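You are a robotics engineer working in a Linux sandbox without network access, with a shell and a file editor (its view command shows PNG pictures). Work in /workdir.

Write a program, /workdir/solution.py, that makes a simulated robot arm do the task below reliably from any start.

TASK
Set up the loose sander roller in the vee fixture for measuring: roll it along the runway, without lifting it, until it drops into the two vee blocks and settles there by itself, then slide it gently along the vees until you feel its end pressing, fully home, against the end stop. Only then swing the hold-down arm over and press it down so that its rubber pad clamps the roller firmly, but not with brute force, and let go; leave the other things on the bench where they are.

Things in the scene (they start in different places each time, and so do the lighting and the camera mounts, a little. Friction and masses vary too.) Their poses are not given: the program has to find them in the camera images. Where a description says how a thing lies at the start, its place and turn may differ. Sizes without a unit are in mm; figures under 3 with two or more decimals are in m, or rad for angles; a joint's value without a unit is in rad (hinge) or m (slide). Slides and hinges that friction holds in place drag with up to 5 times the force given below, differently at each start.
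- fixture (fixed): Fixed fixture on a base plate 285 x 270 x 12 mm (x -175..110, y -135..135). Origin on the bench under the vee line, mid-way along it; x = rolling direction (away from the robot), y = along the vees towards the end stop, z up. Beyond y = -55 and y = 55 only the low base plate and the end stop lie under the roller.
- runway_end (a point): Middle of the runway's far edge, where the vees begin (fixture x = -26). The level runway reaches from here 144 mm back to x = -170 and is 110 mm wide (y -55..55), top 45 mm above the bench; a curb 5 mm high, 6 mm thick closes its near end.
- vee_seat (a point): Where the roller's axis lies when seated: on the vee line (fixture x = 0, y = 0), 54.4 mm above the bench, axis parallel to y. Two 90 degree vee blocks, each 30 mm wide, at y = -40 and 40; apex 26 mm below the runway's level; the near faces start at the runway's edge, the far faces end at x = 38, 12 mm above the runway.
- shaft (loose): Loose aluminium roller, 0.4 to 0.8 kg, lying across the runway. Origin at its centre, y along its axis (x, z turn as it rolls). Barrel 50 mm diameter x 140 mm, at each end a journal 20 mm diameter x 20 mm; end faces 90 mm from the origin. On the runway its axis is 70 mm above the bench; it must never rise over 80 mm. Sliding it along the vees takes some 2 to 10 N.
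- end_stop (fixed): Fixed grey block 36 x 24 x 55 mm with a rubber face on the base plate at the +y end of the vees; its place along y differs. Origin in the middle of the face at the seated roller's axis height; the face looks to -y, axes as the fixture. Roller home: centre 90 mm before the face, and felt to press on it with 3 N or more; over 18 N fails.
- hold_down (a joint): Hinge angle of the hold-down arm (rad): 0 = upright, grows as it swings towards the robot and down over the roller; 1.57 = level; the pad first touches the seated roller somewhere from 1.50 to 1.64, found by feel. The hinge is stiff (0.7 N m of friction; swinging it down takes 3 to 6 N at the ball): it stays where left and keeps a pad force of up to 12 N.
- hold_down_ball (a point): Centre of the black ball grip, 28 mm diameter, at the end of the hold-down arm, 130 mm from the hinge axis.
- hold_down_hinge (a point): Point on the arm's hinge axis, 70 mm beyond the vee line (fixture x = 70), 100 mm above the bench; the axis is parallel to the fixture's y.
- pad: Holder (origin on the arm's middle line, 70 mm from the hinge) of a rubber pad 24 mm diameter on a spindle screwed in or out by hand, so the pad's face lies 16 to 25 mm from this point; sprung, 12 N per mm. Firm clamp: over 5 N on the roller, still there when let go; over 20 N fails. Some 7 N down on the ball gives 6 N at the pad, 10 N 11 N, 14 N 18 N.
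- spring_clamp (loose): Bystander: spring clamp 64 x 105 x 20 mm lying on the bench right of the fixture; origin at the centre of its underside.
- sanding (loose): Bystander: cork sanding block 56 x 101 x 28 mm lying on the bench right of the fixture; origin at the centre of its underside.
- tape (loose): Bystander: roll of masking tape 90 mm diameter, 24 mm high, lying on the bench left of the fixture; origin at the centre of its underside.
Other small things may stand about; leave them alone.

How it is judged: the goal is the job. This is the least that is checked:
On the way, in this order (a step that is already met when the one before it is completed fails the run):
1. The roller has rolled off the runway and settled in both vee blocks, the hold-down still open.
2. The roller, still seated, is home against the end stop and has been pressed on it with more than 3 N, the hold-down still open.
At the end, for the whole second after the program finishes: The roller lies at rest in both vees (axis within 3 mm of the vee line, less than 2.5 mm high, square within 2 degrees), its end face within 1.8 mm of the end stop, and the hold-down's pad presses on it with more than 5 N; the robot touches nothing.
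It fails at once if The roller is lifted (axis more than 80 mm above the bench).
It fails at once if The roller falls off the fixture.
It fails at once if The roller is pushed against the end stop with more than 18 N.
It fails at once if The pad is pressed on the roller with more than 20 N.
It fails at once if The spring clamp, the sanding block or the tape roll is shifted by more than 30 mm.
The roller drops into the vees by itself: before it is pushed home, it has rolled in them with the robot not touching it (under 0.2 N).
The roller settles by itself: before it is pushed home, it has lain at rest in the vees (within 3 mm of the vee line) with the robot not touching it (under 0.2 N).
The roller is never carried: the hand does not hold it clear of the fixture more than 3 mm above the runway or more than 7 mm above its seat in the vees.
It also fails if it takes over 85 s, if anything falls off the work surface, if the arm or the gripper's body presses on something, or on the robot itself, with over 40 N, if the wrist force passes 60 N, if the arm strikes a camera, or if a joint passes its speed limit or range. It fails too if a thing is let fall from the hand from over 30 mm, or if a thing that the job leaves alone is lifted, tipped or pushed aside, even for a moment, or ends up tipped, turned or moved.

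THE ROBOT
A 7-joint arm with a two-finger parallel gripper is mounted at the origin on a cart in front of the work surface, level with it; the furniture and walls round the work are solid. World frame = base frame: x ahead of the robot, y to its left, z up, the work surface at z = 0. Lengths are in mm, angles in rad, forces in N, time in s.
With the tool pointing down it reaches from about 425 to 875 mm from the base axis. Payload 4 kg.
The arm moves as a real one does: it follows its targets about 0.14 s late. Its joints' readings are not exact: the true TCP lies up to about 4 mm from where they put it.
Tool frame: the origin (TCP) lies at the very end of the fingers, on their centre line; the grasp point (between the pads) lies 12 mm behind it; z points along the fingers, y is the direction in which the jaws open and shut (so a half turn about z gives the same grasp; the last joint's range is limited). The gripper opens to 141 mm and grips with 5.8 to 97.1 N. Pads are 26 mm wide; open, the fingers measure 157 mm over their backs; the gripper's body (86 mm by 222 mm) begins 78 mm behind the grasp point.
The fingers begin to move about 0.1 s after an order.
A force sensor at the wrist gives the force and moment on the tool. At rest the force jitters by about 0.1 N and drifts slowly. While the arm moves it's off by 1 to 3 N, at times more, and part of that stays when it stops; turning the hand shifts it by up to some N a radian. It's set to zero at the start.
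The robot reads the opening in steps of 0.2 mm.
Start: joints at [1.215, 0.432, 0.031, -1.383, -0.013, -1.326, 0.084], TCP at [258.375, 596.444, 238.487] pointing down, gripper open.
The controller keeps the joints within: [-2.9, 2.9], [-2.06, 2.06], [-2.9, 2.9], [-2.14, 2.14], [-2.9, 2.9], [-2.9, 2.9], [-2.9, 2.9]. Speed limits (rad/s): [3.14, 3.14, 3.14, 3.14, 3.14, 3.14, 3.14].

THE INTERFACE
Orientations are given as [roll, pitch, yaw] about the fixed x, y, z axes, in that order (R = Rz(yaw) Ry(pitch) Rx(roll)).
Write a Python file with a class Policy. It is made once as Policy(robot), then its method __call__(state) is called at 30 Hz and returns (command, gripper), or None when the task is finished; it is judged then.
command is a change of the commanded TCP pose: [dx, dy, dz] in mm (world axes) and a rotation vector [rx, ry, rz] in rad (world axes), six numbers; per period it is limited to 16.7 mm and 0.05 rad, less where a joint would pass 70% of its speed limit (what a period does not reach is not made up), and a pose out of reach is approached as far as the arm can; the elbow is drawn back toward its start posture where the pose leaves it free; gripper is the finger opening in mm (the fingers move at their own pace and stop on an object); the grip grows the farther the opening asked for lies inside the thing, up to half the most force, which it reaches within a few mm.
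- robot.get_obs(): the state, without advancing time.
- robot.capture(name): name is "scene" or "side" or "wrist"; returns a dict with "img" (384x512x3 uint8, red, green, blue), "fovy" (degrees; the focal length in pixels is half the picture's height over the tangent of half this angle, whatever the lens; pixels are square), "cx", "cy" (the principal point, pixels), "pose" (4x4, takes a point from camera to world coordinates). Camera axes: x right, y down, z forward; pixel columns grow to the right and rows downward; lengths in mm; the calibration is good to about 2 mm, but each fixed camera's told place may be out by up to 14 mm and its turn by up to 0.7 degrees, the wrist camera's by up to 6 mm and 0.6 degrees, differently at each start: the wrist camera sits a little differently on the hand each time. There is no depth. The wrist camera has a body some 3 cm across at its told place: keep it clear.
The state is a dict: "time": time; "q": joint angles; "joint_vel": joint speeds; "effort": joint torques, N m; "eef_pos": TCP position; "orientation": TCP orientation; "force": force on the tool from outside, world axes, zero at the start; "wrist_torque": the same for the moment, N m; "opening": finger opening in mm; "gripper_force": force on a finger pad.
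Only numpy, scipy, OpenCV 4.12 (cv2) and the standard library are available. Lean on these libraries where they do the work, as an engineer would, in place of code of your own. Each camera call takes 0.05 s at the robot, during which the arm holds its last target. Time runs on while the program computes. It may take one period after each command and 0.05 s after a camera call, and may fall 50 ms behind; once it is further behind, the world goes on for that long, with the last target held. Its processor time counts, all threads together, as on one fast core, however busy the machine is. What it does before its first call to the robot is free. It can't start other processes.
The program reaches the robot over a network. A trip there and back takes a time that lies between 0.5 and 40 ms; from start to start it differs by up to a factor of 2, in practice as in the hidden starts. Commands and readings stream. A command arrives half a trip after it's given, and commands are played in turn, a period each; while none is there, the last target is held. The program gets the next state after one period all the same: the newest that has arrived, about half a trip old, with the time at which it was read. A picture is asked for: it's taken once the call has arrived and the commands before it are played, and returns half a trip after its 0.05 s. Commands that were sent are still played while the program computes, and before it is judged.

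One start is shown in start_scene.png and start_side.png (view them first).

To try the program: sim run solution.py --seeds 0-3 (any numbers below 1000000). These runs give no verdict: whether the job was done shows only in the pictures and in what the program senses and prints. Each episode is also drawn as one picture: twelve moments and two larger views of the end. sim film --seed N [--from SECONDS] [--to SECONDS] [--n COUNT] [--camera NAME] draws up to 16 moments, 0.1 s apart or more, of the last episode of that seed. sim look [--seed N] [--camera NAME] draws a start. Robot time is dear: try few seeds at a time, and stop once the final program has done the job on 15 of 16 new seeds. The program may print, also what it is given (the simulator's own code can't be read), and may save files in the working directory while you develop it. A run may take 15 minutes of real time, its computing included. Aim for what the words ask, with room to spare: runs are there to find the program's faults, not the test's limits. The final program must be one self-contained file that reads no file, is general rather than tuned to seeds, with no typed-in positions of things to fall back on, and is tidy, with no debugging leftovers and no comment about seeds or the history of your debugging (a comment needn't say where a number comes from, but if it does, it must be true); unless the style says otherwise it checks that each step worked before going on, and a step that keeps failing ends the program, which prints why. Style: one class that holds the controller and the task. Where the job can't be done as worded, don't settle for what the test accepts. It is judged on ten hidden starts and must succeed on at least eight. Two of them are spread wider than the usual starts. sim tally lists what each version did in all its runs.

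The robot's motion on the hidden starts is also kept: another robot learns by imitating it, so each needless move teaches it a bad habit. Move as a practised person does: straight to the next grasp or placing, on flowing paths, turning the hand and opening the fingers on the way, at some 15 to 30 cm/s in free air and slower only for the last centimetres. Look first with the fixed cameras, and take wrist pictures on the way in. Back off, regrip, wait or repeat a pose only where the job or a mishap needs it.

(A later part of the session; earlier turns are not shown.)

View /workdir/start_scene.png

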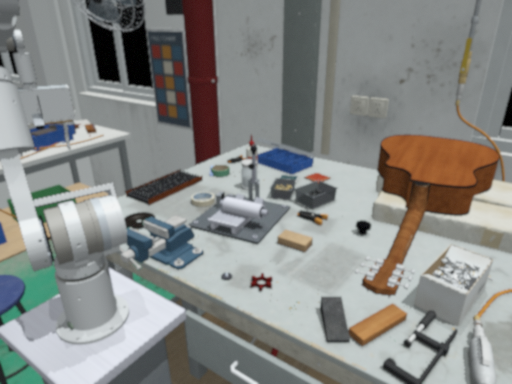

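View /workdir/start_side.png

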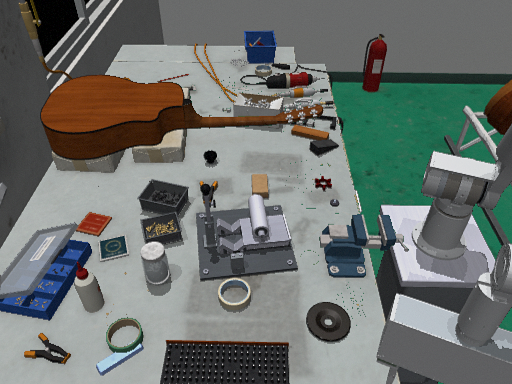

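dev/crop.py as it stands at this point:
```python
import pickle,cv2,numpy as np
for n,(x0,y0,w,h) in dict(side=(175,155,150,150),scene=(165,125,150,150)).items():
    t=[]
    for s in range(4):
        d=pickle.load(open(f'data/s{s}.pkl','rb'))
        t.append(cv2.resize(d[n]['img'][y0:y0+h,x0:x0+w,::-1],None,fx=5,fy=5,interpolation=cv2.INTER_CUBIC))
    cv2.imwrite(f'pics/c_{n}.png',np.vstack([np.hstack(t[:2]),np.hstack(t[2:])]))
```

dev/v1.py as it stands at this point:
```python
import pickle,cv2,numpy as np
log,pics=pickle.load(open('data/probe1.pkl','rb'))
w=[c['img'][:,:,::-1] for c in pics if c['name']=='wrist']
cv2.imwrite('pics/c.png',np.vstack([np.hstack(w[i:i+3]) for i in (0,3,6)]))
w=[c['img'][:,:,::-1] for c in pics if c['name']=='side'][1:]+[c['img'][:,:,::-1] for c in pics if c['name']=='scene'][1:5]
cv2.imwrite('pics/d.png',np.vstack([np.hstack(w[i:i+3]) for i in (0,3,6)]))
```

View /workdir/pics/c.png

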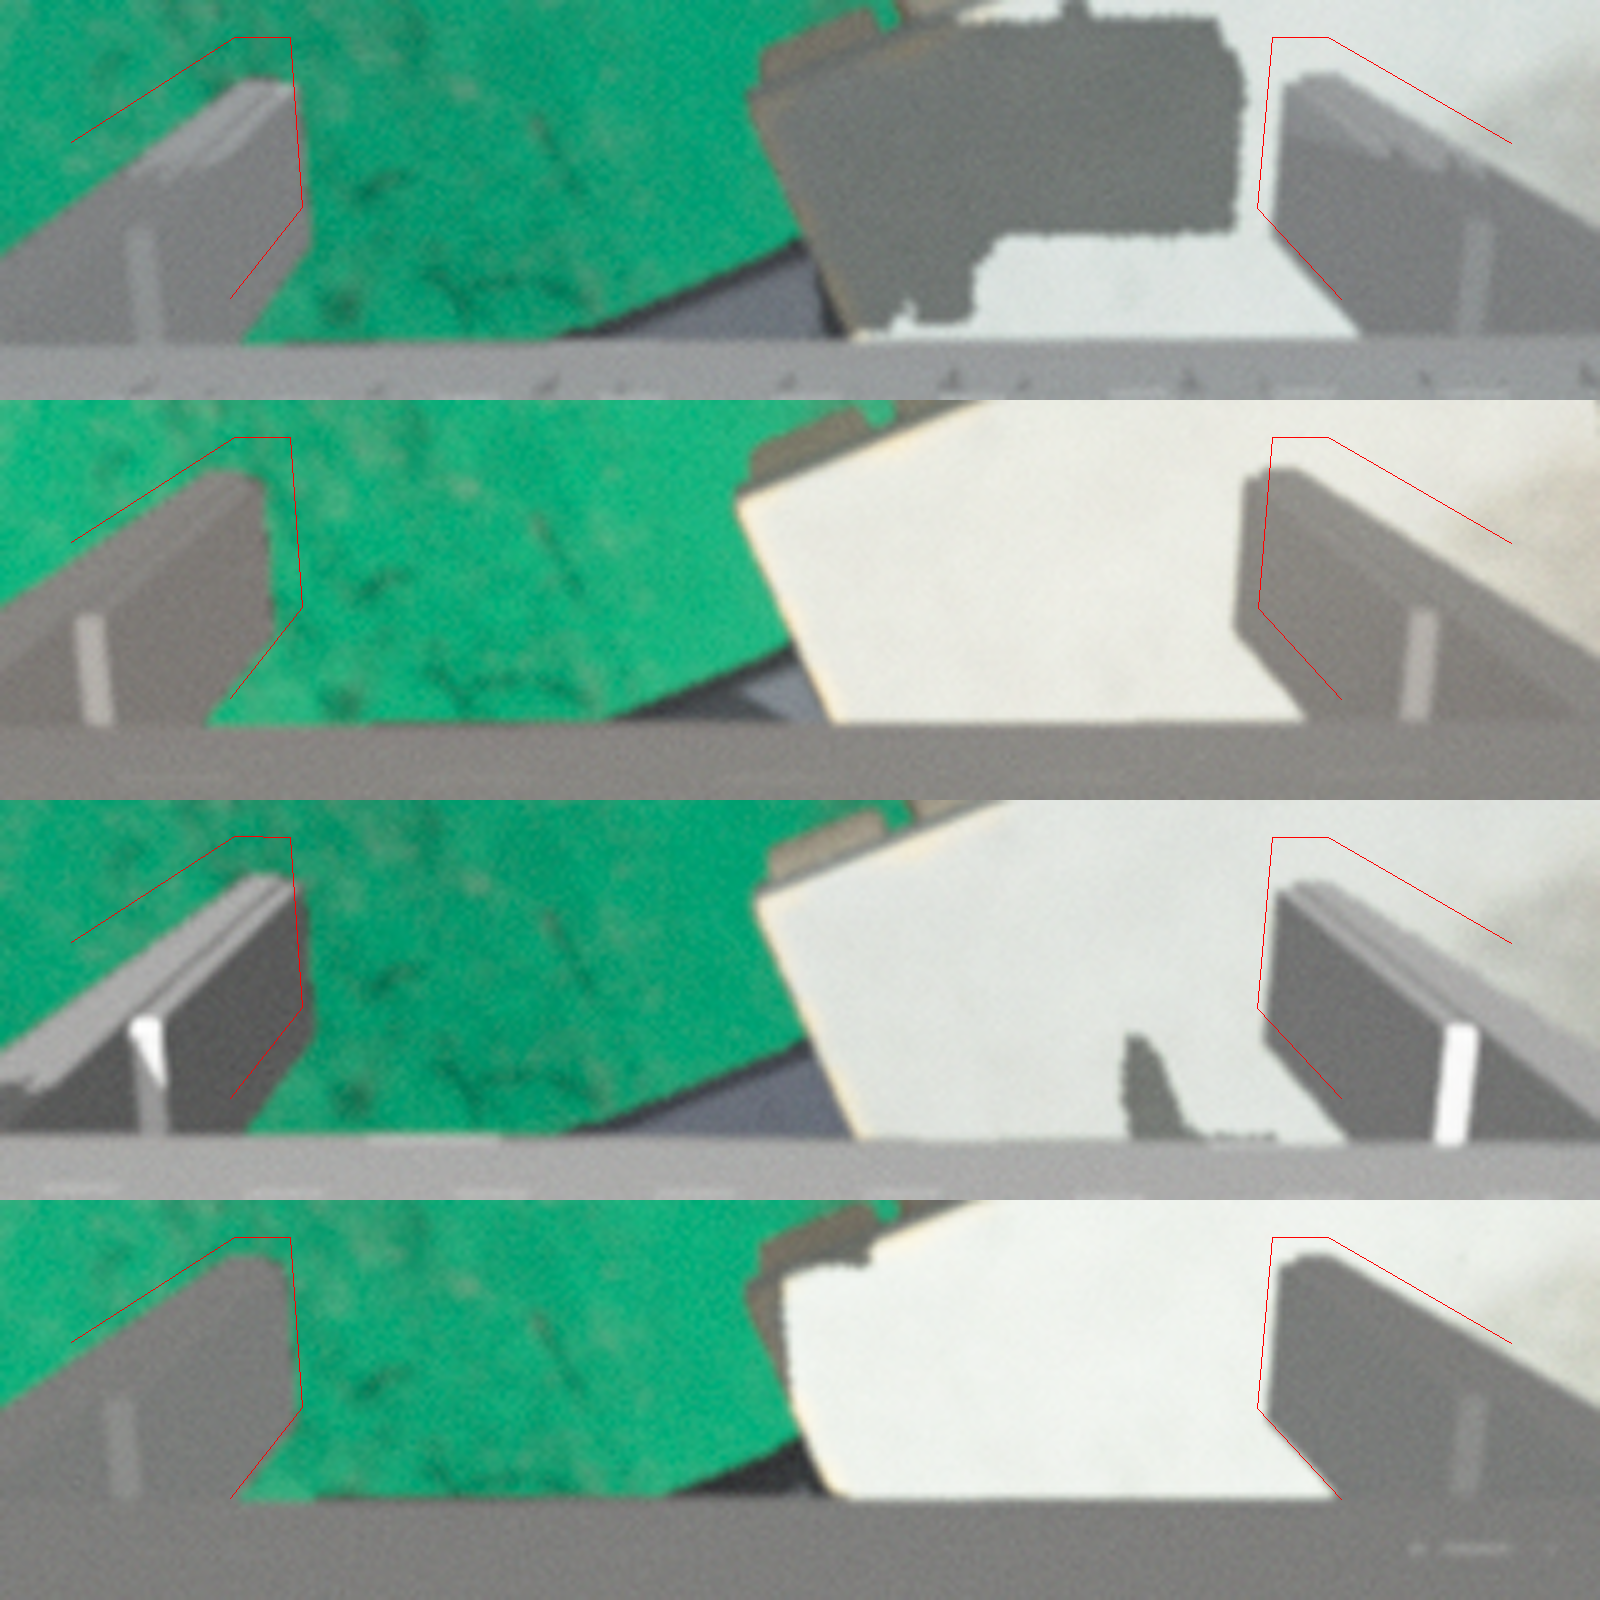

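```bash
cd /workdir; cat > dev/vis.py <<'E'
import cv2
import numpy as np
from types import SimpleNamespace
from scipy.optimize import least_squares
from scipy.spatial.transform import Rotation

cv2.setNumThreads(1)

PLATE = np.array([[-175, -135, 12], [110, -135, 12], [110, 135, 12], [-175, 135, 12]], float)
BOLTS = np.array([[x, y, 18] for x in (-155, 92) for y in (-115, 115)], float)
RUNWAY_Z, RUNWAY_END = 45.0, -26.0
RADIUS, HALF_LENGTH, SEAT_Z = 25.0, 90.0, 54.4
HINGE, LEVER, BALL_RADIUS = np.array([70.0, 0.0, 100.0]), 130.0, 14.0
RUBBER = 3.0
CURVE = np.linspace(0.06, 0.94, 8)

def frame(shift, turn=(0, 0, 0)):
    T = np.eye(4)
    T[:3, :3], T[:3, 3] = Rotation.from_rotvec(turn).as_matrix(), shift
    return T

def apply(T, points):
    return points @ T[:3, :3].T + T[:3, 3]

def make_view(shot):
    f = shot["img"].shape[0] / 2 / np.tan(np.radians(shot["fovy"]) / 2)
    K = np.array([[f, 0, shot["cx"]], [0, f, shot["cy"]], [0, 0, 1]])
    img = cv2.log(cv2.GaussianBlur(shot["img"].astype(np.float32), (0, 0), 0.6) + 20)
    return SimpleNamespace(img=img, K=K, pose=np.array(shot["pose"]))

def project(view, points, T=np.eye(4)):
    h = apply(view.K @ (np.linalg.inv(view.pose) @ T)[:3], points)
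    return h[..., :2] / h[..., 2:]

def sample(view, uv):
    flat = uv.reshape(len(uv), -1, 2).astype(np.float32)
    return cv2.remap(view.img, flat, None, cv2.INTER_LINEAR, borderValue=(5, 5, 5)).reshape(*uv.shape[:-1], 3)

def plan_view(view, centre, half, step, T=np.eye(4)):
    ticks = np.arange(-half, half + step / 2, step)
    x, y = np.meshgrid(ticks, ticks)
    return sample(view, project(view, centre + np.dstack([x, y, 0 * x]), T)).mean(axis=2)

def lines(corners):
    corners = np.asarray(corners, float)
    return corners[:-1, None] + CURVE[:, None] * np.diff(corners, axis=0)[:, None]

def edge_score(view, curves, T=np.eye(4)):
    uv = project(view, curves, T).astype(np.float32)
    normal = np.gradient(uv, axis=-2)[..., ::-1] * np.float32([1, -1])
    normal /= np.hypot(normal[..., :1], normal[..., 1:]) + 1e-6
    step = sample(view, uv + normal) - sample(view, uv - normal)
    return (np.einsum("...i,...i", step, step) ** 0.25).mean(axis=(1, 2))

def search(score, centre, span, step, rounds=3):
    best, span, step = (np.array(v, float, ndmin=1) for v in (centre, span, step))
    for _ in range(rounds):
        axes = [c + d * np.arange(-round(s / d), round(s / d) + 1) for c, s, d in zip(best, span, step)]
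        grid = np.stack(np.meshgrid(*axes), axis=-1).reshape(-1, len(axes))
        scores = score(grid)
        best, span, step = grid[scores.argmax()], np.minimum(span, step), step / 2.5
    return best, scores.max()

def find_plate(view):
    step, centre, half = 5.0, np.array([650.0, 0.0, 12.0]), 500.0
    def slopes(img):
        g = np.dstack(np.gradient(cv2.GaussianBlur(img, (0, 0), 0.8)))
        return g / (np.linalg.norm(g, axis=2, keepdims=True) + 0.05)
    scene, found = slopes(plan_view(view, centre, half, step)), []
    middle = PLATE.mean(axis=0)
    for yaw in np.arange(-0.7, 0.71, 0.05):
        pattern = np.ones((85, 85), np.float32)
        corners = apply(frame((0, 0, 0), (0, 0, yaw)), PLATE - middle)[:, :2] / step + 42
        cv2.fillConvexPoly(pattern, np.int32(corners * 16), 0, shift=4)
        _, score, _, at = cv2.minMaxLoc(cv2.matchTemplate(scene, slopes(pattern), cv2.TM_CCORR))
        place = centre[:2] - half + (np.array(at) + 42) * step
        found.append((score, frame((*place, 0), (0, 0, yaw)) @ frame((-middle[0], 0, 0))))
    print([round(f[0]) for f in found])
    return max(found, key=lambda f: f[0])[1]

def fit_bolts(view, guess, reach, sigma):
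    r = np.hypot(*np.mgrid[-12:13, -12:13])
    ring = cv2.GaussianBlur(np.float32((r < 8) & (r > 3.7)), (0, 0), 1.3)
    model, seen = [], []
    for bolt in BOLTS:
        match = cv2.matchTemplate(plan_view(view, bolt, reach + 12, 1, guess), ring, cv2.TM_CCOEFF_NORMED)
        _, score, _, at = cv2.minMaxLoc(cv2.resize(match, None, fx=5, fy=5, interpolation=cv2.INTER_CUBIC))
        print('%.2f'%score,end=' ')
        if score > 0.75:
            model.append(bolt)
            seen.append(project(view, bolt + [*((np.array(at) - 2) / 5 - reach), 0], guess))
    if len(model) < 2:
        return guess, 0
    def misfit(v):
        return (project(view, np.array(model), guess @ frame(v[:3], v[3:])) - seen).ravel() / 0.3
    fit = least_squares(lambda u: np.r_[misfit(u * sigma), u], np.zeros(6), method="lm", xtol=1e-3)
    v = fit.x * sigma
    print(misfit(v).round(1))
    return guess @ frame(v[:3], v[3:]), int((np.hypot(*misfit(v).reshape(-1, 2).T) < 4).sum())

def finger_outline(opening, a=11.5, b=13, c=8, d=10.5,e=0):
    h = opening / 2
    one = np.r_[lines([[-a, h, -20], [-a, h, 0], [a, h, 0]]), lines([[b, h + 4, e], [b, h + c, e], [b, h + d, -45]])]
    return np.r_[one, one * [1, -1, 1]]

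def axis_height(x):
    """Height of the roller's axis at x, on the runway and in the vees."""
    return np.minimum(SEAT_Z + np.abs(x), RUNWAY_Z + RADIUS)

def roller_outline(view, poses):
    x, y, yaw = poses.T
    centre = np.c_[x, y, axis_height(x)]
    across, along = np.c_[np.cos(yaw), np.sin(yaw), 0 * x], np.c_[-np.sin(yaw), np.cos(yaw), 0 * x]
    eye = view.pose[:3, 3] - centre
    side = (eye * across).sum(axis=1)
    facing = np.arctan2(side, eye[:, 2])
    rows = []
    for r, ends in ((RADIUS, (0, 70)), (10, (72, HALF_LENGTH))):
        for s in (1, -1):
            run = s * (ends[0] + CURVE * (ends[1] - ends[0]))
            rows += [np.broadcast_arrays(r, run, -1), np.broadcast_arrays(r, run, 1),
                     np.broadcast_arrays(r, s * ends[1], 2 * CURVE - 1)]
    r, run, around = np.array(rows, float).transpose(1, 0, 2)
    angle = np.float32(facing[:, None, None] + around * np.arccos(r / np.hypot(side, eye[:, 2]).mean()))
    local = np.stack([r * np.sin(angle), run + 0 * angle, r * np.cos(angle)], axis=-1).reshape(len(x), -1, 3)
    axes = np.stack([across, along, np.cross(across, along)], axis=1)
    return (local @ axes + centre[:, None]).reshape(*angle.shape, 3)

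def stop_outline(faces):
    top = lines([[-18, 0, 67], [18, 0, 67], [18, 24, 67], [-18, 24, 67], [-18, 0, 67]])
    return top + (faces + RUBBER)[:, :, None, None] * [0, 1, 0]

def on_arm(angle, radius=LEVER):
    return HINGE + radius * np.stack([-np.sin(angle), 0 * angle, np.cos(angle)], axis=-1)

def ball_score(view, centres):
    uv = project(view, centres)
    size = view.K[0, 0] * BALL_RADIUS / apply(np.linalg.inv(view.pose), centres)[:, 2]
    t = np.linspace(0, 2 * np.pi, 24, endpoint=False)
    rim = np.c_[np.cos(t), np.sin(t)]
    core, inner, outer = (sample(view, uv[:, None] + r[:, None, None] * rim).mean(axis=2) for r in (size / 2, size - 1, size + 1))
    return (outer - inner).mean(axis=1) + (outer - core).mean(axis=1)*0.5 - core.mean(axis=1)*0.5
E
cat > dev/tv.py <<'E'
import sys,pickle,time;sys.path.insert(0,'dev')
from vis import *
np.set_printoptions(precision=3,suppress=True,linewidth=200)
def draw(shot,view,curves,box=None,z=4):
    im=cv2.resize(shot['img'][:,:,::-1],None,fx=z,fy=z,interpolation=cv2.INTER_CUBIC)
    for c in curves:
        for p in project(view,c).reshape(-1,2): cv2.circle(im,tuple(np.int32((p+.5)*z)),1,(0,0,255),-1)
    return im if box is None else im[box[1]*z:box[3]*z,box[0]*z:box[2]*z]
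ims=[];F=[]
for s in range(4):
    d=pickle.load(open(f'data/s{s}.pkl','rb'));t=time.process_time()
    v=make_view(d['side']);T=find_plate(v);t1=time.process_time()
    T2,n=fit_bolts(v,T,16,np.array([10,10,10,.008,.008,.05]));t2=time.process_time()
    v.pose=np.linalg.inv(T2)@v.pose
    ro,sc=search(lambda g:edge_score(v,roller_outline(v,g)),(-90,-20,0),(50,50,.12),(3.5,5,.06));t3=time.process_time()
    st,ss=search(lambda g:edge_score(v,stop_outline(g)),100,25,1)
    an,sa=search(lambda g:ball_score(v,on_arm(g[:,0])),0,.6,.01);t4=time.process_time()
    print(s,T2[:3,3],Rotation.from_matrix(T2[:3,:3]).as_rotvec(),n,ro,sc,st,ss,an,sa,np.diff([t,t1,t2,t3,t4]))
    ims.append(draw(d['side'],v,[BOLTS,lines(np.r_[PLATE,PLATE[:1]]),roller_outline(v,ro[None]),stop_outline(st[None]),on_arm(an)],(175,150,325,300),5))
    w=make_view(d['wrist']);T=frame(d['st']['eef_pos'],Rotation.from_euler('xyz',d['st']['orientation']).as_rotvec());F.append((w,T))
    t=time.process_time();print('  fing',search(lambda g:edge_score(w,finger_outline(140.4)+g[:,None,None],T),(0,0,0),(10,10,8),(1,1,4),4),time.process_time()-t)
cv2.imwrite('pics/c.png',np.vstack([np.hstack(ims[:2]),np.hstack(ims[2:])]))
from scipy.optimize import minimize
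x0=np.r_[11.5,13,8,10.5,np.concatenate([search(lambda g:edge_score(w,finger_outline(140.4)+g[:,None,None],T),(0,0,0),(10,10,8),(1,1,4))[0] for w,T in F])]
r=minimize(lambda x:-sum(edge_score(w,(finger_outline(140.4,*x[:4])+x[4+3*i:7+3*i])[None],T)[0] for i,(w,T) in enumerate(F)),x0,method='Powell');print(r.x,r.fun/4)
E
python3 dev/tv.py
```

View /workdir/pics/c.png

```text
[151, 167, 173, 168, 165, 162, 171, 202, 271, 346, 390, 368, 294, 222, 176, 162, 174, 191, 198, 189, 169, 151, 151, 145, 140, 136, 131, 131, 136]
0.78 0.91 0.20 0.88 [-0.1 -0.5  0.6  0.7 -0.6 -0.3]
0 [556.692 -75.33  -11.002] [ 0.005  0.003 -0.188] 3 [-78.94  -30.8     0.046] 0.61758393 [102.72] 0.8144565 [-0.152] -0.28890347 [0.255 0.019 0.158 0.004]
  fing (array([-5.24 ,  1.904, -1.216]), np.float32(0.73153377)) 0.052597288999999936
[118, 120, 125, 122, 108, 114, 124, 146, 159, 166, 181, 204, 215, 235, 258, 247, 260, 317, 318, 269, 204, 201, 187, 172, 156, 145, 140, 131, 130]
0.80 0.93 0.84 0.92 [-0.1 -0.   0.4  0.2 -0.2 -0.1 -0.1  0. ]
1 [606.769  30.279  -2.068] [0.002 0.002 0.177] 4 [-94.9   -30.8     0.022] 0.63751715 [94.6] 0.7669467 [0.04] -0.7716998 [0.22  0.014 0.125 0.004]
  fing (array([-4.368, -3.696, -0.384]), np.float32(0.7240041)) 0.04351592900000023
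[128, 137, 134, 129, 126, 133, 165, 196, 233, 306, 380, 393, 338, 255, 190, 152, 161, 168, 175, 158, 168, 158, 147, 143, 136, 136, 123, 118, 125]
0.80 0.87 0.42 0.87 [ 0.4 -0.8  0.1  0.4 -0.4  0.4]
2 [599.314 -14.51  -12.722] [ 0.008 -0.005 -0.16 ] 3 [-106.1   -39.6     0.01] 0.5822676 [99.] 0.78695494 [-0.086] -0.28973114 [0.184 0.01  0.123 0.005]
  fing (array([-6.224,  1.336,  1.6  ]), np.float32(0.6947768)) 0.04743513099999985
[133, 137, 131, 134, 143, 147, 138, 142, 168, 186, 195, 202, 260, 318, 363, 333, 268, 227, 214, 233, 220, 187, 156, 156, 155, 144, 140, 135, 128]
0.70 0.89 0.61 0.88 [-0.3  0.   0.3 -0. ]
3 [ 629.876 -123.209    6.079] [0.    0.001 0.026] 2 [-101.62  -26.6    -0.01] 0.6835262 [95.6] 0.86454725 [0.034] -0.31302595 [0.213 0.013 0.125 0.005]
  fing (array([-1.84 ,  0.336, -2.4  ]), np.float32(0.77627313)) 0.05297517999999979
[11.882 13.105  7.852 10.989 -5.312  1.932 -1.266 -4.369 -3.677 -0.64  -6.159  1.381  1.318 -1.828  0.398 -2.408] -0.7374947
```

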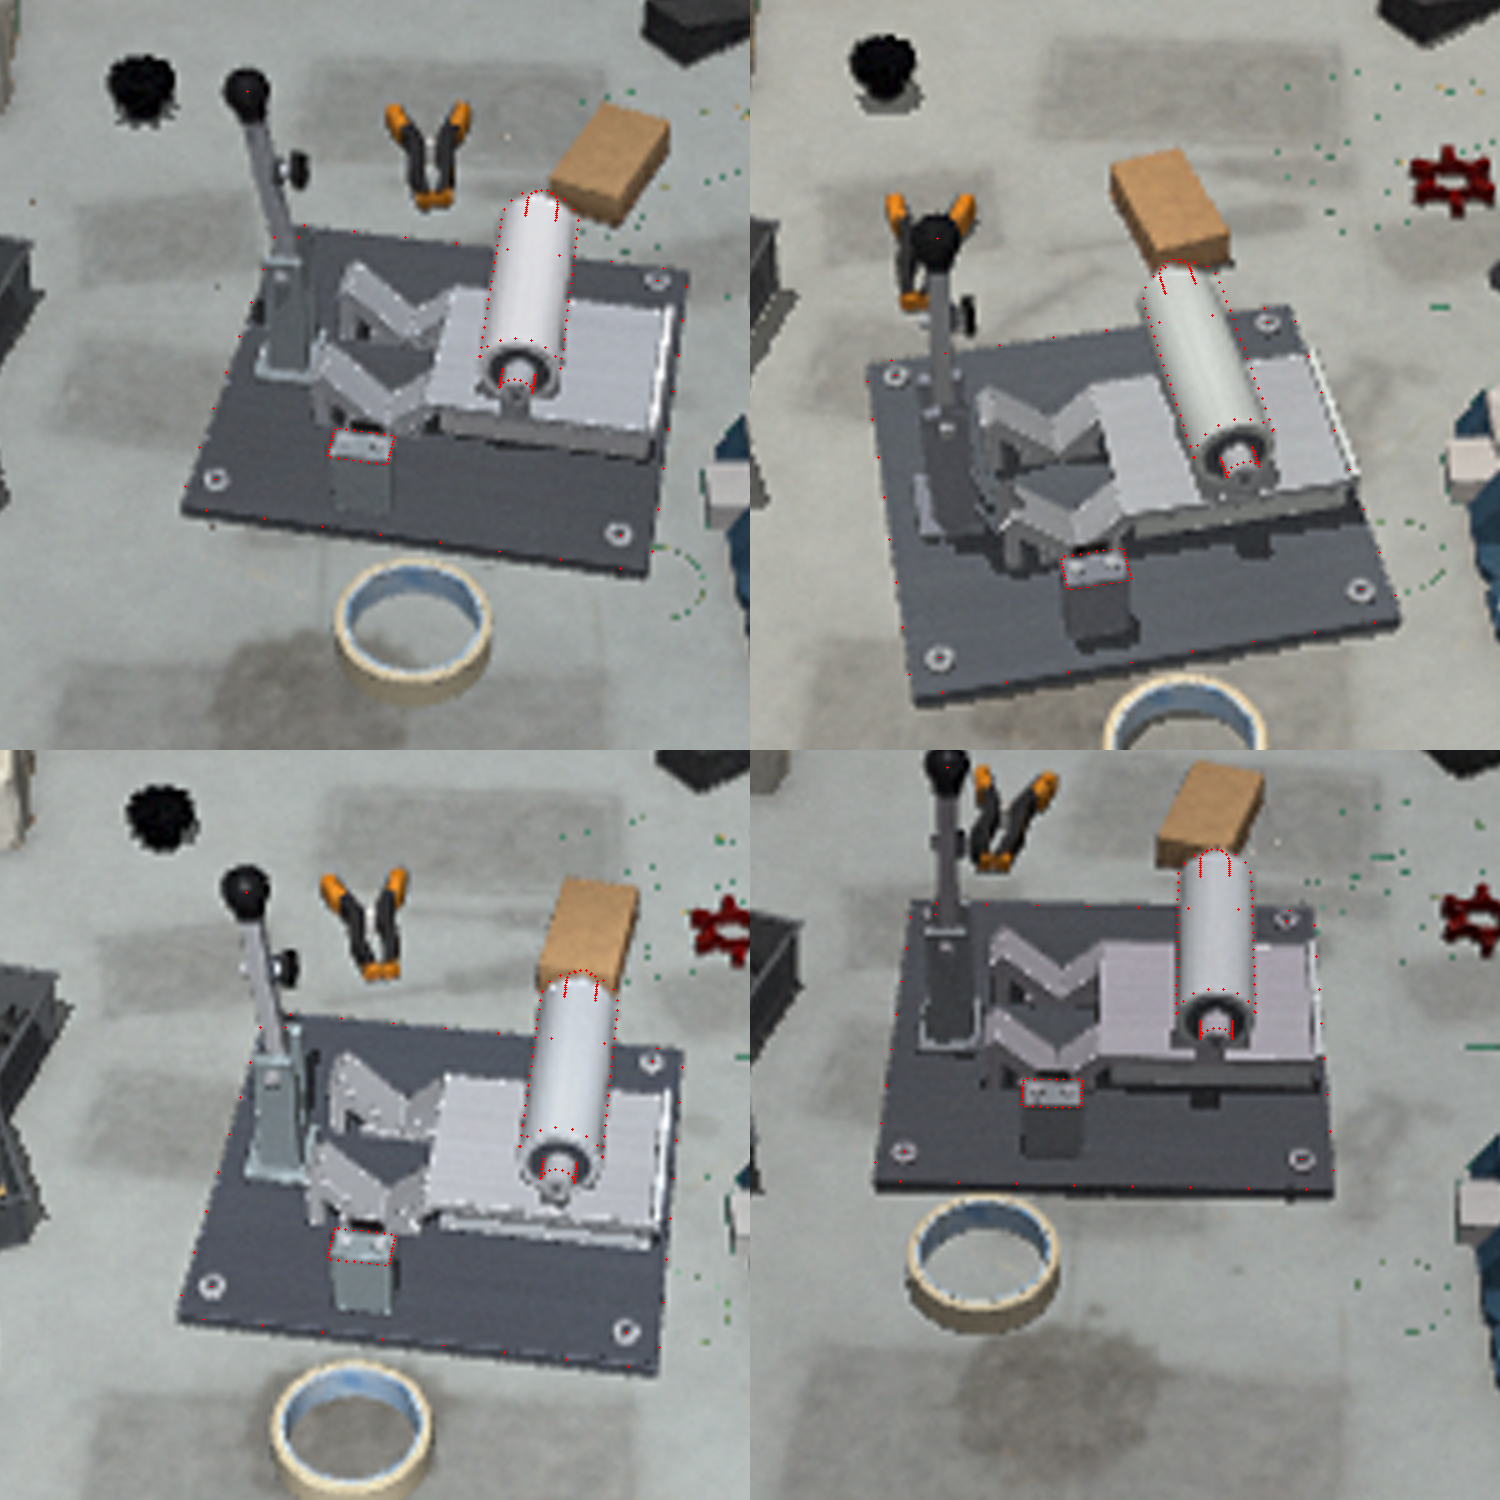

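```bash
cd /workdir; cat > solution.py <<'E'
"""Roll the sander roller into the vees, slide it home by feel and clamp it.

Lengths are in mm, angles in rad, forces in N.  A hand pose is the world TCP
position followed by the hand's yaw and its lean (top towards the robot).
"""
from collections import deque
from types import SimpleNamespace

import cv2
import numpy as np
from scipy.optimize import least_squares
from scipy.spatial.transform import Rotation

cv2.setNumThreads(1)

# The fixture and the roller, in the fixture's frame.
PLATE = np.array([[-175, -135, 12], [110, -135, 12], [110, 135, 12], [-175, 135, 12]], float)
BOLTS = np.array([[x, y, 18] for x in (-155, 92) for y in (-115, 115)], float)
RUNWAY_Z, RUNWAY_END = 45.0, -26.0
RADIUS, HALF_LENGTH, SEAT_Z = 25.0, 90.0, 54.4
RUBBER = 3.0                     # how far the end stop's face stands before its block
HINGE = np.array([70.0, 0.0, 100.0])
LEVER, PAD_LEVER, BALL_RADIUS = 130.0, 70.0, 14.0

# The robot.
DT = 1 / 30
START = np.array([258.375, 596.444, 238.487])
HALF_WIDTH, THICKNESS, GRASP_DEPTH = 13.0, 8.0, 12.0    # of a finger
FAST, ACCEL = 280.0, 700.0

CURVE = np.linspace(0.06, 0.94, 8)    # where an outline's curves are sampled


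def frame(shift, turn=(0, 0, 0)):
    T = np.eye(4)
    T[:3, :3], T[:3, 3] = Rotation.from_rotvec(turn).as_matrix(), shift
    return T


def apply(T, points):
    return points @ T[:3, :3].T + T[:3, 3]


def attitude(pose):
    return Rotation.from_euler("xyz", [np.pi, -pose[4], pose[3]])


def lean_limit(position):
    """The most the hand can lean towards the robot, low over the bench, before the elbow folds up."""
    return (np.hypot(*position[:2]) - 445) / 365


def axis_height(x):
    """Height of the roller's axis at x, on the runway and in the vees."""
    return np.minimum(SEAT_Z + np.abs(x), RUNWAY_Z + RADIUS)


def on_arm(angle, radius=LEVER):
    """Point on the hold-down arm at a hinge angle."""
    return HINGE + radius * np.stack([-np.sin(angle), 0 * angle, np.cos(angle)], axis=-1)


def trajectory(poses, speeds, blend, start_speed, end_speed):
    """One pose a period along a polyline with rounded corners; speeds holds one limit a leg."""
    nodes = np.c_[poses, np.r_[speeds[0], speeds]]
    legs = np.linalg.norm(np.diff(nodes[:, :3], axis=0), axis=1) + 1e-6
    u = np.linspace(0, 1, 16)[:, None]
    parts = [nodes[:1]]
    for i in range(1, len(nodes) - 1):
        corner = nodes[i]
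        enter = corner + (nodes[i - 1] - corner) * min(blend / legs[i - 1], 0.49)
        leave = corner + (nodes[i + 1] - corner) * min(blend / legs[i], 0.49)
        enter[-1], leave[-1] = speeds[i - 1], speeds[i]
        parts.append((1 - u) ** 2 * enter + 2 * u * (1 - u) * corner + u ** 2 * leave)
    nodes = np.vstack(parts + [nodes[-1:]])
    along = np.r_[0, np.cumsum(np.linalg.norm(np.diff(nodes[:, :3], axis=0), axis=1) + 1e-6)]
    s = np.linspace(0, along[-1], int(along[-1]) + 3)
    path = np.column_stack([np.interp(s, along, column) for column in nodes.T])
    bend = np.linalg.norm(np.gradient(np.gradient(path[:, :3], s, axis=0), s, axis=0), axis=1)
    v2 = np.minimum(path[:, -1] ** 2, ACCEL / (bend + 1e-9))
    v2[0], v2[-1] = start_speed ** 2, end_speed ** 2
    ramp = 2 * ACCEL * s
    v2 = np.minimum(np.minimum.accumulate(v2 - ramp) + ramp, np.minimum.accumulate((v2 + ramp)[::-1])[::-1] - ramp)
    v = np.sqrt(np.maximum(v2, 0))
    t = np.r_[0, np.cumsum(2 * np.diff(s) / (v[1:] + v[:-1]))]
    ticks = np.linspace(0, t[-1], max(round(t[-1] / DT), 1) + 1)[1:]
    return np.column_stack([np.interp(ticks, t, column) for column in path.T[:-1]])


def project(view, points, T=np.eye(4)):
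    """Pixels of points given in the frame T."""
    h = apply(view.K @ (np.linalg.inv(view.pose) @ T)[:3], points)
    return h[..., :2] / h[..., 2:]


def sample(view, uv):
    flat = uv.reshape(len(uv), -1, 2).astype(np.float32)
    values = cv2.remap(view.img, flat, None, cv2.INTER_LINEAR, borderValue=(5, 5, 5))
    return values.reshape(*uv.shape[:-1], 3)


def plan_view(view, centre, half, step, T=np.eye(4)):
    """Grey picture of a level square, as seen from straight above."""
    ticks = np.arange(-half, half + step / 2, step)
    x, y = np.meshgrid(ticks, ticks)
    return sample(view, project(view, centre + np.dstack([x, y, 0 * x]), T)).mean(axis=2)


def search(score, centre, span, step, rounds=3):
    """Coarse-to-fine grid search for the highest score; returns the parameters and their score."""
    best, span, step = (np.array(v, float, ndmin=1) for v in (centre, span, step))
    for _ in range(rounds):
        axes = [c + d * np.arange(-round(s / d), round(s / d) + 1) for c, s, d in zip(best, span, step)]
        grid = np.stack(np.meshgrid(*axes), axis=-1).reshape(-1, len(axes))
        scores = score(grid)
        best, span, step = grid[scores.argmax()], np.minimum(span, step), step / 2.5
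    return best, scores.max()


def edge_score(view, outlines, T=np.eye(4)):
    """How strongly the picture changes across each outline (outline, curve, point, xyz)."""
    uv = project(view, outlines, T).astype(np.float32)
    normal = np.gradient(uv, axis=-2)[..., ::-1] * np.float32([1, -1])
    normal /= np.hypot(normal[..., :1], normal[..., 1:]) + 1e-6
    step = sample(view, uv + normal) - sample(view, uv - normal)
    return (np.einsum("...i,...i", step, step) ** 0.25).mean(axis=(1, 2))


def ball_score(view, centres):
    """How much the picture looks like a black ball at each centre."""
    uv = project(view, centres)
    size = view.K[0, 0] * BALL_RADIUS / apply(np.linalg.inv(view.pose), centres)[:, 2]
    t = np.linspace(0, 2 * np.pi, 24, endpoint=False)
    rim = np.c_[np.cos(t), np.sin(t)]
    core, inner, outer = (sample(view, uv[:, None] + r[:, None, None] * rim).mean(axis=(1, 2))
                          for r in (size / 2, size - 1, size + 1))
    return 1.5 * outer - inner - core + 0.5 * view.img[::8, ::8].mean()


def lines(corners):
    corners = np.asarray(corners, float)
    return corners[:-1, None] + CURVE[:, None] * np.diff(corners, axis=0)[:, None]


def finger_outline(opening):
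    """Edges of the open fingers that the wrist camera sees, in the tool frame."""
    face = opening / 2
    pad = lines([[-12, face, -20], [-12, face, 0], [12, face, 0]])
    back = lines([[HALF_WIDTH, face + 4, 0], [HALF_WIDTH, face + THICKNESS, 0], [HALF_WIDTH, face + 11, -45]])
    finger = np.r_[pad, back]
    return np.r_[finger, finger * [1, -1, 1]]


def stop_outlines(faces):
    """The top of the end stop's block, for each place of its face along y."""
    top = lines([[-18, 0, 67], [18, 0, 67], [18, 24, 67], [-18, 24, 67], [-18, 0, 67]])
    return top + (faces + RUBBER)[:, :, None, None] * [0, 1, 0]


def roller_outlines(view, poses):
    """Silhouette lines and end arcs of the barrel and the journals, for each (x, y, yaw)."""
    x, y, yaw = poses.T
    centre = np.c_[x, y, axis_height(x)]
    across, along = np.c_[np.cos(yaw), np.sin(yaw), 0 * x], np.c_[-np.sin(yaw), np.cos(yaw), 0 * x]
    eye = view.pose[:3, 3] - centre
    ahead, above = (eye * across).sum(axis=1), eye[:, 2]
    curves = []
    for r, start, end in ((RADIUS, 0, 70), (RADIUS, 0, -70), (10, 72, HALF_LENGTH), (10, -72, -HALF_LENGTH)):
        run = start + CURVE * (end - start)
        curves += [np.broadcast_arrays(r, *c) for c in ((run, -1), (run, 1), (end, 2 * CURVE - 1))]
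    r, run, around = np.array(curves, float).transpose(1, 0, 2)
    angle = np.float32(np.arctan2(ahead, above)[:, None, None] + around * np.arccos(r / np.hypot(ahead, above).mean()))
    local = np.stack([r * np.sin(angle), run + 0 * angle, r * np.cos(angle)], axis=-1)
    axes = np.stack([across, along, np.cross(across, along)], axis=1)
    return (local.reshape(len(x), -1, 3) @ axes + centre[:, None]).reshape(local.shape)


def plate_candidates(view):
    """Fixture frames at which the bench shows a dark rectangle of the base plate's size, best first."""
    def slopes(img):
        g = np.dstack(np.gradient(cv2.GaussianBlur(img, (0, 0), 0.8)))
        return g / (np.linalg.norm(g, axis=2, keepdims=True) + 0.15)

    centre, half, step, margin = np.array([650.0, 0.0, PLATE[0, 2]]), 480.0, 6.0, 35
    bench, middle, found = slopes(plan_view(view, centre, half, step)), PLATE.mean(axis=0), []
    for yaw in np.linspace(-0.66, 0.66, 23):
        pattern = np.ones((2 * margin + 1,) * 2, np.float32)
        corners = apply(frame((0, 0, 0), (0, 0, yaw)), PLATE - middle)[:, :2] / step + margin
        cv2.fillConvexPoly(pattern, np.int32(corners * 16), 0, shift=4)
        _, score, _, at = cv2.minMaxLoc(cv2.matchTemplate(bench, slopes(pattern), cv2.TM_CCORR))
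        place = centre[:2] - half + (np.array(at) + margin) * step
        found.append((score, frame((*place, 0), (0, 0, yaw)) @ frame((-middle[0], 0, 0))))
    return [T for _, T in sorted(found, key=lambda f: -f[0])]


def fit_bolts(view, guess, reach, doubt):
    """The fixture frame that puts the plate's bolt heads where they are seen, or None.

    They are sought within reach of the guess; doubt is the guess's (shift, tilt, yaw) deviation.
    """
    pixel = np.linalg.norm(view.pose[:3, 3] - guess[:3, 3]) / view.K[0, 0]
    r = np.hypot(*np.mgrid[-12:13, -12:13])
    ring = cv2.GaussianBlur(np.float32((r < 8) & (r > 3.7)), (0, 0), 0.7 * pixel)
    model, seen = [], []
    for bolt in BOLTS:
        match = cv2.matchTemplate(plan_view(view, bolt, reach + 12, 1, guess), ring, cv2.TM_CCOEFF_NORMED)
        _, score, _, at = cv2.minMaxLoc(cv2.resize(match, None, fx=5, fy=5, interpolation=cv2.INTER_CUBIC))
        if score > 0.72:
            model.append(bolt)
            seen.append(project(view, bolt + [*((np.array(at) - 2) / 5 - reach), 0], guess))
    if len(model) < 3:
        return None
    sigma = np.repeat(doubt, (3, 2, 1))

    def fixture(u):
        return guess @ frame(*np.split(u * sigma, 2))

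    def misfit(u):
        return np.r_[(project(view, np.array(model), fixture(u)) - seen).ravel() / 0.3, u]

    fit = least_squares(misfit, np.zeros(6), method="lm", xtol=1e-3)
    return fixture(fit.x) if np.abs(fit.fun).max() < 4 else None


def levelled(T, pivot):
    """The frame T turned about a point until its z axis is upright."""
    turn = frame(pivot, np.cross(T[:3, 2], (0, 0, 1)))
    return turn @ frame(-pivot) @ T


class Policy:
    """The task is a generator of hand poses; each call turns the next one into a command."""

    def __init__(self, robot):
        self.robot = robot
        self.state = None
        self.pose = None                 # as last commanded
        self.velocity = np.zeros(3)
        self.grip = 141.0
        self.forces = deque(maxlen=30)
        self.mount = np.eye(4)           # wrist camera: true place in its told frame
        self.fixture = None              # fixture frame in the world
        self.side = None                 # the side camera's view
        self.roller = None               # x, y, yaw in the fixture
        self.stop_y = None
        self.hinge_angle = None
        self.steps = self.task()

    def __call__(self, state):
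        self.state = state
        self.forces.append(np.array(state["force"]))
        if self.pose is None:
            self.pose = np.r_[START, state["orientation"][2], 0]
        try:
            pose = next(self.steps, None)
        except RuntimeError as reason:
            print(f"Stopped: {reason}.")
            return None
        if pose is None:
            return None
        shift = pose[:3] - self.pose[:3]
        turn = (attitude(pose) * attitude(self.pose).inv()).as_rotvec()
        self.pose, self.velocity = pose, shift / DT
        return np.r_[shift, turn], self.grip

    # ---- sensing ----

    def tcp(self):
        """Measured TCP position in the fixture's frame."""
        return apply(np.linalg.inv(self.fixture), np.array(self.state["eef_pos"]))

    def target(self):
        """Commanded TCP position in the fixture's frame."""
        return apply(np.linalg.inv(self.fixture), self.pose[:3])

    def force(self, periods=2):
        """Mean force on the tool over the last periods, along the fixture's axes."""
        return np.mean(list(self.forces)[-periods:], axis=0) @ self.fixture[:3, :3]

    def look(self, camera):
        """A picture in log brightness, which keeps edges alike in light and in shadow."""
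        shot = self.robot.capture(camera)
        f = shot["img"].shape[0] / 2 / np.tan(np.radians(shot["fovy"]) / 2)
        return SimpleNamespace(
            img=cv2.log(cv2.GaussianBlur(shot["img"].astype(np.float32), (0, 0), 0.6) + 20),
            K=np.array([[f, 0, shot["cx"]], [0, f, shot["cy"]], [0, 0, 1]]),
            pose=np.array(shot["pose"]) @ (self.mount if camera == "wrist" else np.eye(4)))

    def look_at_fixture(self):
        """A wrist view whose pose is given in the fixture's frame."""
        view = self.look("wrist")
        view.pose = np.linalg.inv(self.fixture) @ view.pose
        return view

    def calibrate_wrist(self):
        """Shift the wrist camera's told place so that the fingertips lie where it sees them."""
        view = self.look("wrist")
        tool = frame(self.state["eef_pos"], Rotation.from_euler("xyz", self.state["orientation"]).as_rotvec())
        fingers = finger_outline(self.state["opening"])
        shift, score = search(lambda g: edge_score(view, fingers + g[:, None, None], tool),
                              (0, 0, 0), (12, 10.5, 8), (1.5, 1.5, 4), rounds=4)
        self.note("fingers", shift, score)
        if score > 0.5:
            self.mount = frame(-shift @ tool[:3, :3].T @ view.pose[:3, :3])

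    def survey(self):
        """Find the fixture, and in it the roller, the end stop and the hold-down, with the side camera."""
        for _ in range(3):
            view = self.look("side")
            fits = (fit_bolts(view, guess, 16, (10, 0.008, 0.05)) for guess in plate_candidates(view)[:5])
            seen = next((T for T in fits if T is not None), None)
            if seen is not None:
                break
        else:
            raise RuntimeError("the side camera does not show the fixture")
        self.fixture = frame((*seen[:2, 3], 0), (0, 0, np.arctan2(seen[1, 0], seen[0, 0])))
        view.pose = np.linalg.inv(seen) @ view.pose
        self.side = view
        self.roller, score = search(lambda g: edge_score(view, roller_outlines(view, g)),
                                    (-92, -25, 0), (48, 42, 0.12), (4, 6, 0.06))
        (self.hinge_angle,), s2 = search(lambda g: ball_score(view, on_arm(g[:, 0])), 0, 0.5, 0.01)
        self.note("survey", self.fixture[:3, 3], self.roller, score, self.hinge_angle, s2)
        if score < 0.4:
            raise RuntimeError("the roller is not on the runway")

    def refine(self):
        """Measure the fixture, the roller and the end stop anew with the wrist camera; True if it worked."""
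        view = self.look("wrist")
        seen = fit_bolts(view, self.fixture, 35, (12, 0.008, 0.03))
        if seen is None:
            return False
        self.fixture = levelled(seen, np.array(self.state["eef_pos"]))
        view.pose = np.linalg.inv(seen) @ view.pose
        views = (self.side, view)
        self.roller, s1 = search(lambda g: sum(edge_score(v, roller_outlines(v, g)) for v in views),
                                 self.roller, (4, 6, 0.025), (2, 2, 0.025), rounds=2)
        (self.stop_y,), s2 = search(lambda g: sum(edge_score(v, stop_outlines(g)) for v in views), 100, 25, 1)
        self.note("refine", self.fixture[:3, 3], self.roller, s1, self.stop_y, s2)
        return True

    def see_roller(self):
        """Find the roller after a push; True if it lies in both vees."""
        view = self.look_at_fixture()

        def score(poses):
            return edge_score(view, roller_outlines(view, poses))

        seated, fit = search(score, (0, self.roller[1], 0), (4, 24, 0), (2, 2, 1), rounds=2)
        self.roller, fit = search(score, seated, (2, 1, 0.04), (1, 1, 0.02), rounds=2)
        self.note("seated", self.roller, fit)
        return fit > 0.45 and abs(self.roller[0]) < 4 and abs(self.roller[2]) < 0.035

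    def note(self, *what):
        pass

    # ---- moving ----

    def hand(self, point, lean=0.0):
        """Hand pose at a point of the fixture, jaws along the vees, leaning as far as asked or possible."""
        position = apply(self.fixture, np.array(point, float))
        yaw = np.arctan2(self.fixture[1, 0], self.fixture[0, 0])
        limit = lean_limit(position) + max(position[2] - 60, 0) / 600
        return np.r_[position, yaw, min(lean, limit)]

    def glide(self, legs, blend=30.0, end_speed=0.0, until=None):
        """Move through legs of (pose, speed) without stopping, carrying on from the present motion."""
        speed = np.linalg.norm(self.velocity)
        if speed > 20:
            legs = [(self.pose + np.r_[self.velocity * 0.12, 0, 0], speed)] + legs
        poses, speeds = zip(*legs)
        for pose in trajectory(np.array([self.pose, *poses]), np.array(speeds), blend, speed, end_speed):
            yield pose
            if until is not None and until():
                return

    def hold(self, seconds):
        for _ in range(round(seconds / DT)):
            yield self.pose

    # ---- the task ----

    def task(self):
        self.survey()
        self.calibrate_wrist()
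        yield from self.approach()
        yield from self.roll()
        yield from self.go_round()
        yield from self.slide_home()
        yield from self.take_ball()
        yield from self.clamp()
        yield from self.let_go()

    def behind_roller(self, z):
        x, y, yaw = self.roller
        return self.hand((x - RADIUS - HALF_WIDTH - 10 - 35 * abs(yaw), y, z), lean=0.1)

    def approach(self):
        """Fly in over the runway, measuring the fixture on the way."""
        y = self.roller[1]
        legs = [(self.hand((-110, y + 130, 235)), FAST), (self.behind_roller(150), FAST)]
        yield from self.glide(legs, blend=80, end_speed=150, until=lambda: self.target()[1] < y + 170)
        self.grip = 60.0
        yield from self.glide(legs[1:], blend=80, end_speed=150, until=lambda: self.target()[1] < y + 60)
        if not self.refine():
            raise RuntimeError("the wrist camera does not show the fixture")

    def roll(self):
        """Push the barrel with both fingers until the roller tips over the runway's edge."""
        z, y = RUNWAY_Z + 13, self.roller[1]
        x = RUNWAY_END + 6 - RADIUS - HALF_WIDTH
        yield from self.glide([(self.behind_roller(125), 220), (self.behind_roller(z), 140),
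                               (self.hand((x, y, z), lean=0.1), 55)], blend=14)
        yield from self.hold(0.15)

    def go_round(self):
        x, y, _ = self.target()
        self.grip = 0.0
        end = y - HALF_LENGTH
        yield from self.glide([(self.hand((x - 6, y - 25, 75), 0.1), 120), (self.hand((x + 5, end - 15, 75), 0.2), 150)],
                              end_speed=80)
        if not self.see_roller():
            raise RuntimeError("the roller has not settled in the vees")

    def slide_home(self):
        z, lean = SEAT_Z - 10, 0.2
        touch = self.roller[1] - HALF_LENGTH - THICKNESS
        home = self.stop_y - 2 * HALF_LENGTH - THICKNESS
        yield from self.glide([(self.hand((0, touch - 24, z + 4), lean), 120), (self.hand((0, touch - 8, z), lean), 40)],
                              blend=15, end_speed=25)
        zero = self.force(6)[1]
        self.note("zero", zero, touch, home)
        y, speed = self.target()[1], 25.0
        while self.tcp()[1] < home - 12 and zero - self.force()[1] < 14:
            y += speed * DT
            yield self.hand((0, y, z), lean)
        while self.tcp()[1] < home - 4 and zero - self.force()[1] < 14:
            y += 5 * DT
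            yield self.hand((0, y, z), lean)
        drag = zero - self.force(12)[1]
        goal = min(drag + 7, (drag + 21) / 2)
        self.note("drag", drag, goal)
        for _ in range(150):
            short = goal - (zero - self.force()[1])
            if short < 0.7:
                break
            y += min(0.7 * short, 5) * DT
            yield self.hand((0, y, z), lean)
        yield from self.hold(0.4)
        self.note("home", self.tcp(), zero - self.force(4)[1])

    def take_ball(self):
        x, y, z = self.target()
        self.grip = 0.0
        ball = on_arm(self.hinge_angle)
        grasp = ball - (0, 0, GRASP_DEPTH)
        legs = [(self.hand((x, y - 14, z + 4), 0.2), 60), (self.hand((-10, y - 10, 150), 0.2), 220),
                (self.hand(grasp + (-55, 0, 5), 0.05), 220), (self.hand(grasp), 100)]
        yield from self.glide(legs, until=lambda: self.target()[2] > 110)
        self.grip = 56.0
        yield from self.glide(legs[1:], until=lambda: self.target()[0] > grasp[0] - 42)
        view = self.look_at_fixture()
        (angle, side), score = search(lambda g: ball_score(view, on_arm(g[:, 0]) + g[:, 1:] * (0, 1, 0)),
                                      (self.hinge_angle, 0), (0.12, 6), (0.01, 1.5))
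        self.note("ball", angle, side, score)
        self.hinge_angle = angle
        yield from self.glide([(self.hand(on_arm(angle) + (0, side, -GRASP_DEPTH)), 100)])
        yield from self.hold(0.2)
        self.zero = self.force(3)
        self.grip = 26.0
        yield from self.hold(0.6)
        self.note("grip", self.state["opening"], self.state["gripper_force"], self.force() - self.zero)

    def clamp(self):
        angle, speed = self.hinge_angle, 0.0
        offset = self.target() - on_arm(angle)
        held = self.tcp() - on_arm(angle)
        drags, goal = [], None
        for _ in range(400):
            arm = self.tcp() - held - HINGE
            actual = np.arctan2(-arm[0], arm[2])
            radial, tangent = on_arm(actual, 1) - HINGE, on_arm(actual + np.pi / 2, 1) - HINGE
            force = self.force() - self.zero
            push = -force @ tangent
            offset += 1.0 * DT * (force + push * tangent)
            if actual < 1.47:
                wanted = np.clip(np.sqrt(max(2 * 300 * LEVER * (1.38 - angle), 0)), 8, 100)
                speed = min(wanted, speed + 300 * DT)
                drags.append(push)
            else:
                goal = goal or np.median(drags[-15:]) + 6
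                if goal - push < 0.6:
                    break
                speed = min(1.3 * (goal - push), 8)
            angle += speed * DT / LEVER
            yield self.hand(on_arm(angle) + offset)
        yield from self.hold(0.4)
        self.note("clamp", actual, goal, push, offset)

    def let_go(self):
        self.grip = 56.0
        yield from self.hold(0.4)
        yield from self.glide([(self.hand(self.target() + (-10, 0, 70)), 180)])
        yield from self.hold(0.2)
E
cat > dev/tail.py <<'E'


# ---------------- development wrapper ----------------
import pickle as _pk, time as _tm, os as _os, sys as _sys
np.set_printoptions(precision=3, suppress=True, linewidth=200)
_Base = Policy
class _Tap:
    def __init__(s, r, o): s.r, s.o = r, o
    def get_obs(s): return s.r.get_obs()
    def capture(s, n):
        c = s.r.capture(n); s.o._pics.append(dict(c, name=n, st=s.o.state)); return c
class Policy(_Base):
    def __init__(s, robot):
        s._log, s._pics, s._notes = [], [], []
        super().__init__(_Tap(robot, s))
    def note(s, *w):
        s._notes.append((s.state['time'], w))
        print('%.2f' % s.state['time'], *[np.round(np.float64(x), 3) if not isinstance(x, str) else x for x in w])
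    def __call__(s, st):
        t = _tm.process_time()
        out = super().__call__(st)
        g = s.steps; names = []
        while g is not None and getattr(g, 'gi_frame', None) is not None:
            names.append(g.gi_code.co_name); g = g.gi_yieldfrom
        s._log.append(dict(st, pose=s.pose, grip=s.grip, fix=s.fixture, ph='/'.join(names[1:]), cpu=_tm.process_time() - t))
        if out is None:
            s.robot.capture('wrist'); s.robot.capture('side')
            tag = 'r_%d_%d' % (_tm.time(), _os.getpid())
            _pk.dump((s._log, s._pics, s._notes, s.mount), open('/workdir/data/%s.pkl' % tag, 'wb')); print('log', tag)
        return out
E
cat > dev/run.sh <<'E'
#!/bin/bash
# usage: run.sh seeds
cd /workdir; cat solution.py dev/tail.py > dev/logged.py
sim run dev/logged.py --seeds $1 | tee data/last.txt
python3 - <<'P'
import re,os
seed=None
for l in open('/workdir/data/last.txt'):
    m=re.match(r'seed (\d+):',l)
    if m: seed=m.group(1)
    m=re.search(r'log (r_\S+)',l)
    if m: os.replace(f'/workdir/data/{m.group(1)}.pkl',f'/workdir/data/run{seed}.pkl')
P
E
chmod +x dev/run.sh
cat > dev/dry.py <<'E'
# offline dry run: saved pictures, ideal tracking
import sys,pickle,time;sys.path.insert(0,'.')
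import numpy as np, solution as S
np.set_printoptions(precision=3,suppress=True,linewidth=200)
log,pics=pickle.load(open('data/probe1.pkl','rb'));W=[c for c in pics if c['name']=='wrist']
for s in (1,2,3,0):
    d=pickle.load(open(f'data/s{s}.pkl','rb'))
    class R:
        def capture(r,n): return d[n]
    p=S.Policy(R());p.note=print;p.state=d['st'];t=time.process_time();p.survey();t1=time.process_time();p.calibrate_wrist();print(t1-t,time.process_time()-t1)
f0,r0=p.fixture,p.roller
for i in (1,2,3,4,5,7):
    d['wrist']=W[i];p.state=W[i]['st'];p.fixture,p.roller=f0,r0;t=time.process_time();print(i,p.refine(),time.process_time()-t)
p.pose=np.r_[S.START,1.161,0];p.refine=lambda:True;p.see_roller=lambda:True
def g():
    yield from p.approach(); yield from p.roll(); yield from p.go_round()
p.steps=g();i=0
while p(d['st']) is not None:
    i+=1
    if i%5==0: print(i,p.target(),p.pose[3:],round(np.linalg.norm(p.velocity)),p.grip)
E
python3 dev/dry.py
```

```text
survey [606.76   30.999   0.   ] [-95.04  -30.04    0.014] 0.63718164 0.04 1.661068
fingers [-4.26  -3.696 -0.64 ] 0.7268452
0.19652387000000004 0.024922619999999895
survey [599.033 -14.723   0.   ] [-106.08   -40.12     0.014] 0.582082 -0.08839999999999999 2.1756027
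fingers [-6.096  1.356  1.216] 0.7017899
0.13896635099999988 0.025239780000000156
survey [ 629.758 -123.396    0.   ] [-100.96  -25.48    0.  ] 0.6832407 0.034 2.0874717
fingers [-1.764  0.36  -2.4  ] 0.77801037
0.15845527000000015 0.02513311000000007
survey [556.677 -74.864   0.   ] [-79.36  -30.04    0.046] 0.6164697 -0.1524 2.1344173
fingers [-5.256  1.956 -1.6  ] 0.7383547
0.17279598000000007 0.027692649999999652
1 False 0.007740228999999932
refine [557.749 -84.953  -4.085] [-78.56  -26.84    0.066] 1.0322951 100.4 1.3554535
2 True 0.028358890000000248
refine [556.639 -84.517  -3.814] [-78.16  -26.84    0.056] 1.0918207 100.24000000000001 1.4271337
3 True 0.02670378100000015
refine [557.647 -84.241  -3.033] [-78.56  -27.24    0.061] 1.0540843 97.75999999999999 1.2759795
4 True 0.0470575310000001
refine [557.607 -84.026  -3.372] [-77.76  -27.24    0.066] 1.0686147 98.0 1.1965563
5 True 0.030771430999999794
refine [558.117 -84.131  -4.019] [-78.56  -26.84    0.061] 1.0694895 99.84 1.1202133
7 True 0.0314025
5 [-419.03   602.52   242.383] [1.139 0.   ] 105 141.0
10 [-403.618  577.616  242.015] [1.072 0.   ] 223 141.0
15 [-379.812  539.147  241.446] [0.97 0.  ] 281 141.0
20 [-355.203  499.383  240.858] [0.864 0.   ] 281 141.0
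25 [-330.595  459.618  240.27 ] [0.758 0.   ] 281 141.0
30 [-305.986  419.853  239.682] [0.652 0.   ] 281 141.0
35 [-281.378  380.089  239.094] [0.546 0.   ] 281 141.0
40 [-256.77   340.324  238.506] [0.44 0.  ] 281 141.0
45 [-232.161  300.559  237.918] [0.334 0.   ] 281 141.0
50 [-207.553  260.795  237.331] [0.228 0.   ] 281 141.0
55 [-182.944  221.03   236.743] [0.122 0.   ] 281 141.0
60 [-158.796  182.009  236.166] [0.018 0.   ] 257 141.0
65 [-142.073  153.654  235.055] [-0.055  0.001] 185 141.0
70 [-131.194  131.17   232.179] [-0.08   0.002] 104 60.0
75 [-128.37   108.554  222.483] [-0.092  0.013] 195 60.0
80 [-127.631   75.057  205.234] [-0.115  0.034] 243 60.0
85 [-127.941   35.688  183.973] [-0.145  0.059] 277 60.0
90 [-128.339    2.042  164.617] [-0.153  0.065] 195 60.0
95 [-128.584  -18.625  137.63 ] [-0.179  0.071] 209 60.0
100 [-128.681  -26.84   110.377] [-0.192  0.053] 149 60.0
105 [-128.681  -26.84    87.016] [-0.192  0.017] 140 60.0
110 [-127.643  -26.84    65.48 ] [-0.192 -0.014] 104 60.0
115 [-116.571  -26.84    58.072] [-0.192 -0.005] 74 60.0
120 [-107.216  -26.84    58.   ] [-0.192  0.012] 55 60.0
125 [-98.039 -26.84   58.   ] [-0.192  0.028] 55 60.0
130 [-88.861 -26.84   58.   ] [-0.192  0.045] 55 60.0
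135 [-79.684 -26.84   58.   ] [-0.192  0.061] 55 60.0
140 [-70.506 -26.84   58.   ] [-0.192  0.078] 55 60.0
145 [-61.329 -26.84   58.   ] [-0.192  0.094] 55 60.0
150 [-58.   -26.84  58.  ] [-0.192  0.1  ] 0 60.0
155 [-58.7   -29.758  59.984] [-0.192  0.1  ] 59 0.0
160 [-61.943 -45.154  69.639] [-0.192  0.101] 122 0.0
165 [-61.672 -65.977  74.308] [-0.192  0.119] 135 0.0
170 [-58.723 -90.216  75.   ] [-0.192  0.148] 152 0.0
175 [ -55.279 -115.268   75.   ] [-0.192  0.179] 152 0.0
```

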